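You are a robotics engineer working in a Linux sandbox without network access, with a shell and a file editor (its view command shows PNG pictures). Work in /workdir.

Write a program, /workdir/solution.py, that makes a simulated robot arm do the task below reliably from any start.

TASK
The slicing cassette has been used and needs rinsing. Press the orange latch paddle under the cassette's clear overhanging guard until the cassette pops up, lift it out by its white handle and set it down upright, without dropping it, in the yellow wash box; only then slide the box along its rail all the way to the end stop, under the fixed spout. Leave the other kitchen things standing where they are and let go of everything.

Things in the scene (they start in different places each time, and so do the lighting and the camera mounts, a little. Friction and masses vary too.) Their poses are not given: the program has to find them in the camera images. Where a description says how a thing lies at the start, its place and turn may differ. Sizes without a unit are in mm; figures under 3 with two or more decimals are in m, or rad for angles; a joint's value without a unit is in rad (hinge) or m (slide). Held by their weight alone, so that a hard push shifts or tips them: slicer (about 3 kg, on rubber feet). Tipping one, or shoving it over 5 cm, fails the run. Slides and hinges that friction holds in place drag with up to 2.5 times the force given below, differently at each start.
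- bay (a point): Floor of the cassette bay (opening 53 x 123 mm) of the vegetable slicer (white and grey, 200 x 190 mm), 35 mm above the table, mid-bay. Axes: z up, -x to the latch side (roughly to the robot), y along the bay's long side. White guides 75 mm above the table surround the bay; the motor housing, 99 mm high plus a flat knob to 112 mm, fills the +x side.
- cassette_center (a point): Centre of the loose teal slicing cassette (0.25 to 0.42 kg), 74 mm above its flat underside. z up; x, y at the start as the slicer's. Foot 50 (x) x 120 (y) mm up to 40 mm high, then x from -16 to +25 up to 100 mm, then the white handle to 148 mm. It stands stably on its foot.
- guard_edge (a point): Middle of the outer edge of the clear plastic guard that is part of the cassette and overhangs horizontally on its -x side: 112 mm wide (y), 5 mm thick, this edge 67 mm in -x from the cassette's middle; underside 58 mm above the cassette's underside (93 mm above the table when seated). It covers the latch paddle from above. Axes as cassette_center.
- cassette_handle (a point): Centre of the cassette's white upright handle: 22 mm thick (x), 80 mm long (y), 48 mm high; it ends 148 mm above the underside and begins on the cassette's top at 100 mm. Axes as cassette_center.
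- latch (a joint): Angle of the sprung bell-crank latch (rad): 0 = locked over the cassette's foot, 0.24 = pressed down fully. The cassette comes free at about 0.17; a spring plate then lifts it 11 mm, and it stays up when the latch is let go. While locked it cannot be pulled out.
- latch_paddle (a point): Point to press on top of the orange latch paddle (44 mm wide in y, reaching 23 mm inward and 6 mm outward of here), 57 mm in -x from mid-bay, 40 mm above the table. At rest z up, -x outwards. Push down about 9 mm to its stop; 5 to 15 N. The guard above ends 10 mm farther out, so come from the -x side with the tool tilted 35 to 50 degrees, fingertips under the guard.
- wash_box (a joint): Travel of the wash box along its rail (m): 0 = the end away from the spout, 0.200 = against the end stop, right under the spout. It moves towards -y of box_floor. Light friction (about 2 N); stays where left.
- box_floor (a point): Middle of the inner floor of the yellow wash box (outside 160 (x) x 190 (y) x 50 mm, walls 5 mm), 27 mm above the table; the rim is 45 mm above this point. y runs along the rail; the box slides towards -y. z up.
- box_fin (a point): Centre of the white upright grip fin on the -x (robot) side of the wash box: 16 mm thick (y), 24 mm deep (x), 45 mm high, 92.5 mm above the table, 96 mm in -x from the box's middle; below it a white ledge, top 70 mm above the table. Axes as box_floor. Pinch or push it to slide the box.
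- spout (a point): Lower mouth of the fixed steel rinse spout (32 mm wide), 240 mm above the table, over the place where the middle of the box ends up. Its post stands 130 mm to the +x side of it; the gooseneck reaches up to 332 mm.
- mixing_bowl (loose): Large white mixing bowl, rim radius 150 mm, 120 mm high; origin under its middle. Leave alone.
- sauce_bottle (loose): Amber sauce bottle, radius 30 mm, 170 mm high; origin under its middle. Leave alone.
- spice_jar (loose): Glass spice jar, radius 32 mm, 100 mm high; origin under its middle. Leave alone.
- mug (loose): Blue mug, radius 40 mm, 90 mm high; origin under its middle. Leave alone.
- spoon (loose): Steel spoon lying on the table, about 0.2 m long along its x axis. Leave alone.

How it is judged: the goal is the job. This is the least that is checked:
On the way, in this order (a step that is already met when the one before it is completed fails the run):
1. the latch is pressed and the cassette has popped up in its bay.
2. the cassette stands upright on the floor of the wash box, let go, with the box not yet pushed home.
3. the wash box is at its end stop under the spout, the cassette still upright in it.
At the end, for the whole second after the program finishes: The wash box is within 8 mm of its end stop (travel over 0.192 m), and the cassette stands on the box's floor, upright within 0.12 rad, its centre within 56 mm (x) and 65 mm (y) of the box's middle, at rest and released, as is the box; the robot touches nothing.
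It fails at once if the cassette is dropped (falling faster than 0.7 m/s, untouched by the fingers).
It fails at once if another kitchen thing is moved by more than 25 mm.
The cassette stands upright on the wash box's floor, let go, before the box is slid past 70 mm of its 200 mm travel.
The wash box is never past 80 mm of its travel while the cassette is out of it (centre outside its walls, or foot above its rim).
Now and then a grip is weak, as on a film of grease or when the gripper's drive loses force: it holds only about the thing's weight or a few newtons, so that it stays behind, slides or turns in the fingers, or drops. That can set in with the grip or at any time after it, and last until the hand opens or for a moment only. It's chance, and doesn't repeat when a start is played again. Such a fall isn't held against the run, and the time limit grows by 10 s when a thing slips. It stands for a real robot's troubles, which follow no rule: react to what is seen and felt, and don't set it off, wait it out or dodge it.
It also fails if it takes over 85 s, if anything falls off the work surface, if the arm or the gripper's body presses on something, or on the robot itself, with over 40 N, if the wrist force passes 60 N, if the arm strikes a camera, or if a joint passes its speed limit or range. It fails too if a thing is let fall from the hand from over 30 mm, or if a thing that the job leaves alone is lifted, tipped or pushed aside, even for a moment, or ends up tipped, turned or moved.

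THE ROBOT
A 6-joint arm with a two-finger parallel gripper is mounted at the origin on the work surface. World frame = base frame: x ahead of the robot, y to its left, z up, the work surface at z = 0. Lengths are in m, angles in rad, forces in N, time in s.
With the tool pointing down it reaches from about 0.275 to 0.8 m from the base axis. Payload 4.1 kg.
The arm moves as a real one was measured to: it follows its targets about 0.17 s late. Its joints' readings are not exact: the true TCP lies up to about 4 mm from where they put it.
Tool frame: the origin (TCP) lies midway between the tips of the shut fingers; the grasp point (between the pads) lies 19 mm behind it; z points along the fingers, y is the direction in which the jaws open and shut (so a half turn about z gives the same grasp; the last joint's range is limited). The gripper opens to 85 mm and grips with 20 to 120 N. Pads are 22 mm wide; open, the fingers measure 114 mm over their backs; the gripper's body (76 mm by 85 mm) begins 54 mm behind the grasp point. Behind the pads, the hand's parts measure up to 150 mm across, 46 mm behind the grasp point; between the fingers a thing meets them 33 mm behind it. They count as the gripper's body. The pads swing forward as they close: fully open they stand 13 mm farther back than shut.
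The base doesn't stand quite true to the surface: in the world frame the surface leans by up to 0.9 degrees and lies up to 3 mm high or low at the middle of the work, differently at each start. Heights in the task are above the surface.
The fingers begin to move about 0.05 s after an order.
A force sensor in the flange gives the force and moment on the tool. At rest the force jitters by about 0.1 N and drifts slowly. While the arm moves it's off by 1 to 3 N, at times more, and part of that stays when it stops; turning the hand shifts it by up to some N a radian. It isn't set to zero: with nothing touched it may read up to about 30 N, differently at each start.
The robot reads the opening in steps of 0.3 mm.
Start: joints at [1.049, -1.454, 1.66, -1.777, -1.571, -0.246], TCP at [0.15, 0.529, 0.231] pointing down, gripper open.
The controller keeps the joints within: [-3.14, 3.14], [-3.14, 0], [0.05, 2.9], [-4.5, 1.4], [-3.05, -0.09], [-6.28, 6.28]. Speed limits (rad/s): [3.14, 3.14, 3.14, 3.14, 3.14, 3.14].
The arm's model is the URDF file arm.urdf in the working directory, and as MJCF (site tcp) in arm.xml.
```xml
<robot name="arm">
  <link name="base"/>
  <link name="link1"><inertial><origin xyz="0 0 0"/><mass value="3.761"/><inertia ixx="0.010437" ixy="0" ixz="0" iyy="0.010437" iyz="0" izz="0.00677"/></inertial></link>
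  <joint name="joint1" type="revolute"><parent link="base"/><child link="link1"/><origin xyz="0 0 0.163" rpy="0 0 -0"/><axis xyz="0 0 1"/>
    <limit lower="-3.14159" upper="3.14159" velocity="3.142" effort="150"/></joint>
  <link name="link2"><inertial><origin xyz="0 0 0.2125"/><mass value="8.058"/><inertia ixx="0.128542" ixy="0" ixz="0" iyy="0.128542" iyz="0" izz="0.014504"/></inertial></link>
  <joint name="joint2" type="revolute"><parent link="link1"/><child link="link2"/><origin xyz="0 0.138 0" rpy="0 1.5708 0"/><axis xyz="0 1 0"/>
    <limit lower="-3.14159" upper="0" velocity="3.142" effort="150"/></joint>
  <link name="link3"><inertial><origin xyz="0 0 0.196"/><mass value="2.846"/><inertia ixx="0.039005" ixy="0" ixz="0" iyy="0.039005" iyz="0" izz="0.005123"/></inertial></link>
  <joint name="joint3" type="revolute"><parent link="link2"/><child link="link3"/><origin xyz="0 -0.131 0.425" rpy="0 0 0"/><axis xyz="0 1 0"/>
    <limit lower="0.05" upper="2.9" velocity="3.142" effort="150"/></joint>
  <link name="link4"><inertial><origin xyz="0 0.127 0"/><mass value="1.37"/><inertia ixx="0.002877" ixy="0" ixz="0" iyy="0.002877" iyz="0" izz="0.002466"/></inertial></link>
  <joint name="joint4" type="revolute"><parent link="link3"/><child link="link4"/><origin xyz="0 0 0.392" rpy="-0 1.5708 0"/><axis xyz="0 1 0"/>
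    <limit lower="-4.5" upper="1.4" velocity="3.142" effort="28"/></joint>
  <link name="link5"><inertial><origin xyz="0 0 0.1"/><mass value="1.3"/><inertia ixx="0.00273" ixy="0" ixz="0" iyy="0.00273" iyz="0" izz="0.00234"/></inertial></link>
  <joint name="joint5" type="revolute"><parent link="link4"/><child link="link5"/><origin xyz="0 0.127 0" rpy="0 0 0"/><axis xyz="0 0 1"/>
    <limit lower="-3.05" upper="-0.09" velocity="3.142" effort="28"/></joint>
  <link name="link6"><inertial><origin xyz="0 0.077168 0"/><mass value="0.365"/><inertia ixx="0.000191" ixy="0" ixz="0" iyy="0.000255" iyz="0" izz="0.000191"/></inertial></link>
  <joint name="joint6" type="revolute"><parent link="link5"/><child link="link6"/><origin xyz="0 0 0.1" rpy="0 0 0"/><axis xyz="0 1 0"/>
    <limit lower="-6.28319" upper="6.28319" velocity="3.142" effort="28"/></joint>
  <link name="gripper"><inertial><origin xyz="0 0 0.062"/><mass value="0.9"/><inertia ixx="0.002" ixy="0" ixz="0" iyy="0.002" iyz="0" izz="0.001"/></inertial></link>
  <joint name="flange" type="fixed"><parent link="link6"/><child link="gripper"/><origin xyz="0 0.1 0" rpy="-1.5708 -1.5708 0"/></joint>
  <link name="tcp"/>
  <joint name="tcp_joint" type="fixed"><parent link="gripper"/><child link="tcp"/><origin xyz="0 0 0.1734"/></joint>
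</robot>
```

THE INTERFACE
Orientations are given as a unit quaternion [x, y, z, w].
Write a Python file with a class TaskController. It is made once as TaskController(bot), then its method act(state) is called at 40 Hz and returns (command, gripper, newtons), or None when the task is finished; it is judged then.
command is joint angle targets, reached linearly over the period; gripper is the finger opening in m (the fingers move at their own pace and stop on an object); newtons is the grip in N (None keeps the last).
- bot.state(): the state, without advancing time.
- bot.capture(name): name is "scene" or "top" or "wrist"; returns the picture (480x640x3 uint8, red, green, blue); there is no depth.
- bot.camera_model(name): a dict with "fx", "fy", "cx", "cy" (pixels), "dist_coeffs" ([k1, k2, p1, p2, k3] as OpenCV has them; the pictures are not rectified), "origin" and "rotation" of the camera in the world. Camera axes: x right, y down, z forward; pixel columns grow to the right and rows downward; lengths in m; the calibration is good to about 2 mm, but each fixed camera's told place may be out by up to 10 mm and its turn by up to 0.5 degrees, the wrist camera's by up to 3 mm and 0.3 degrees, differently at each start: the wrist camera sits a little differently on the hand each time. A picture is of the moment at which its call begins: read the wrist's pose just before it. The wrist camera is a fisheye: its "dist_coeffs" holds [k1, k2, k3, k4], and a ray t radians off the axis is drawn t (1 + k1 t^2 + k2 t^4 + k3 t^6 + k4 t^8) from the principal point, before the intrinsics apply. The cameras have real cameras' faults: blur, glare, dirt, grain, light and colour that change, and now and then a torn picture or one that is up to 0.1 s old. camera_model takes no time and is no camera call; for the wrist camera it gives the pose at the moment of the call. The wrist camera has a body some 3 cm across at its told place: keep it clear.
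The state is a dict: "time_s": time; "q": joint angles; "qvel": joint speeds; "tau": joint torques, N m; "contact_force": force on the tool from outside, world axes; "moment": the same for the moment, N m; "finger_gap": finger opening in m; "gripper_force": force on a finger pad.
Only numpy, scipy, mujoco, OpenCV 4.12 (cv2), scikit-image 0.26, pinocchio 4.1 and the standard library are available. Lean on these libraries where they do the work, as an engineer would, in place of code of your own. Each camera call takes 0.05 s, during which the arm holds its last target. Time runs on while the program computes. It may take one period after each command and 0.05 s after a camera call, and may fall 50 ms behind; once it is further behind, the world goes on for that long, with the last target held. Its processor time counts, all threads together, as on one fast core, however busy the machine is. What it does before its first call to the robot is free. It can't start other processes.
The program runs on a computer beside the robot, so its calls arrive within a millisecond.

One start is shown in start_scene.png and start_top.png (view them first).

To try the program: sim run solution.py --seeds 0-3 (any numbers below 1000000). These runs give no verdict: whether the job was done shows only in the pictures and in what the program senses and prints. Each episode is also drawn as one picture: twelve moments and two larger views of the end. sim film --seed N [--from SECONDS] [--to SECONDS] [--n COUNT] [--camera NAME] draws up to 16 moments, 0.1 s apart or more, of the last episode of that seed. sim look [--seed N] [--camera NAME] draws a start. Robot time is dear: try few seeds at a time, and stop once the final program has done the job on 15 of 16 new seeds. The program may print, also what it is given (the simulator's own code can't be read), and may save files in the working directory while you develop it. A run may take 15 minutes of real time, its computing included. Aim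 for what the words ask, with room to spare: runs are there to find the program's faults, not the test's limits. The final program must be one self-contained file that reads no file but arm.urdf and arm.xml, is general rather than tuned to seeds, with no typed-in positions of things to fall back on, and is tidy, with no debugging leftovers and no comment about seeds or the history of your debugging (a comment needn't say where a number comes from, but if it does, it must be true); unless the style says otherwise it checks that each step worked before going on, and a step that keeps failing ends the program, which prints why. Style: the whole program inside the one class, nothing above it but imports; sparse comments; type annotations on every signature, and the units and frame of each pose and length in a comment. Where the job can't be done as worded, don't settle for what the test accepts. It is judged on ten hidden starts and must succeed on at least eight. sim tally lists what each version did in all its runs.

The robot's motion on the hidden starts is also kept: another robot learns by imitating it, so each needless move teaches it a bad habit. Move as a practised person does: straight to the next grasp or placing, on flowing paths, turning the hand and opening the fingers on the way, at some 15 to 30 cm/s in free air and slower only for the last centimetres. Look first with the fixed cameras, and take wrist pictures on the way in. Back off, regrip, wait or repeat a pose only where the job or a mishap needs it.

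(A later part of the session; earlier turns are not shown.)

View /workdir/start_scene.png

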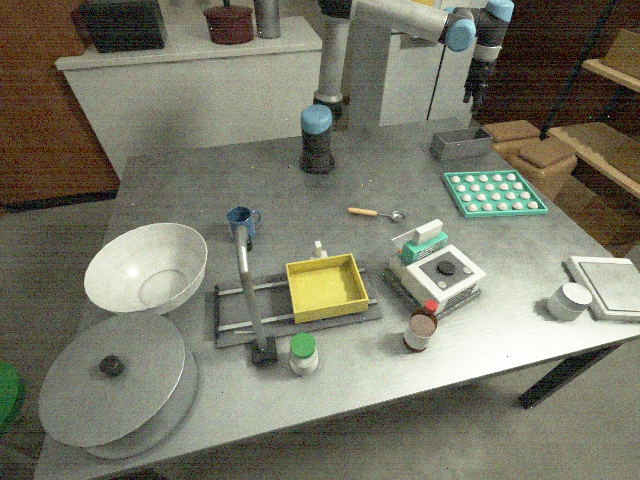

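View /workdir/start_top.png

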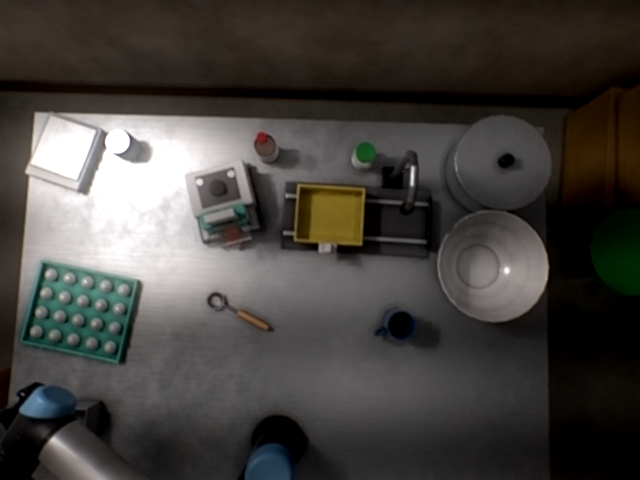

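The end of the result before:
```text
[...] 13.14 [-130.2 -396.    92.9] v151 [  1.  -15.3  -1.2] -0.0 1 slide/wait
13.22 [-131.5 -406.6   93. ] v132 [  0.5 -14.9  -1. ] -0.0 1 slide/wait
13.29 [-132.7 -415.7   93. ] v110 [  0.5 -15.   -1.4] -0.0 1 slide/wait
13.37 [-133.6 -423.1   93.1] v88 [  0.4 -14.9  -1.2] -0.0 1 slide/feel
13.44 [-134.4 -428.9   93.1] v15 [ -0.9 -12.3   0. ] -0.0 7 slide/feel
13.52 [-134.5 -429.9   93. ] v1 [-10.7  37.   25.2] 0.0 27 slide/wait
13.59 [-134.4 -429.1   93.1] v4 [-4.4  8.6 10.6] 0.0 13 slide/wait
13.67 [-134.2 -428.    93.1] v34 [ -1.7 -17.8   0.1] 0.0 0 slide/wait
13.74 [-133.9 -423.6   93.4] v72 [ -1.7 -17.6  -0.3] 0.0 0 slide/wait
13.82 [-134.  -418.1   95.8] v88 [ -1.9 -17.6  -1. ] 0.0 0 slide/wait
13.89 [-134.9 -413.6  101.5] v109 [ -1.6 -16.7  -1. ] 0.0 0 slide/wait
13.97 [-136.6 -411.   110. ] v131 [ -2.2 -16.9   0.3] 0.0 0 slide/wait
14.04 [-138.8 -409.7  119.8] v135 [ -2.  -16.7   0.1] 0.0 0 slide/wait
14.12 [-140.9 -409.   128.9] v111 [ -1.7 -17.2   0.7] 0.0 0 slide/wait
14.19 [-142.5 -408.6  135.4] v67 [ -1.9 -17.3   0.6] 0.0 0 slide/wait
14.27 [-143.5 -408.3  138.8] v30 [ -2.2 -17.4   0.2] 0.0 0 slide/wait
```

View /workdir/pics/film_28_0.png

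View /workdir/dev/a.png

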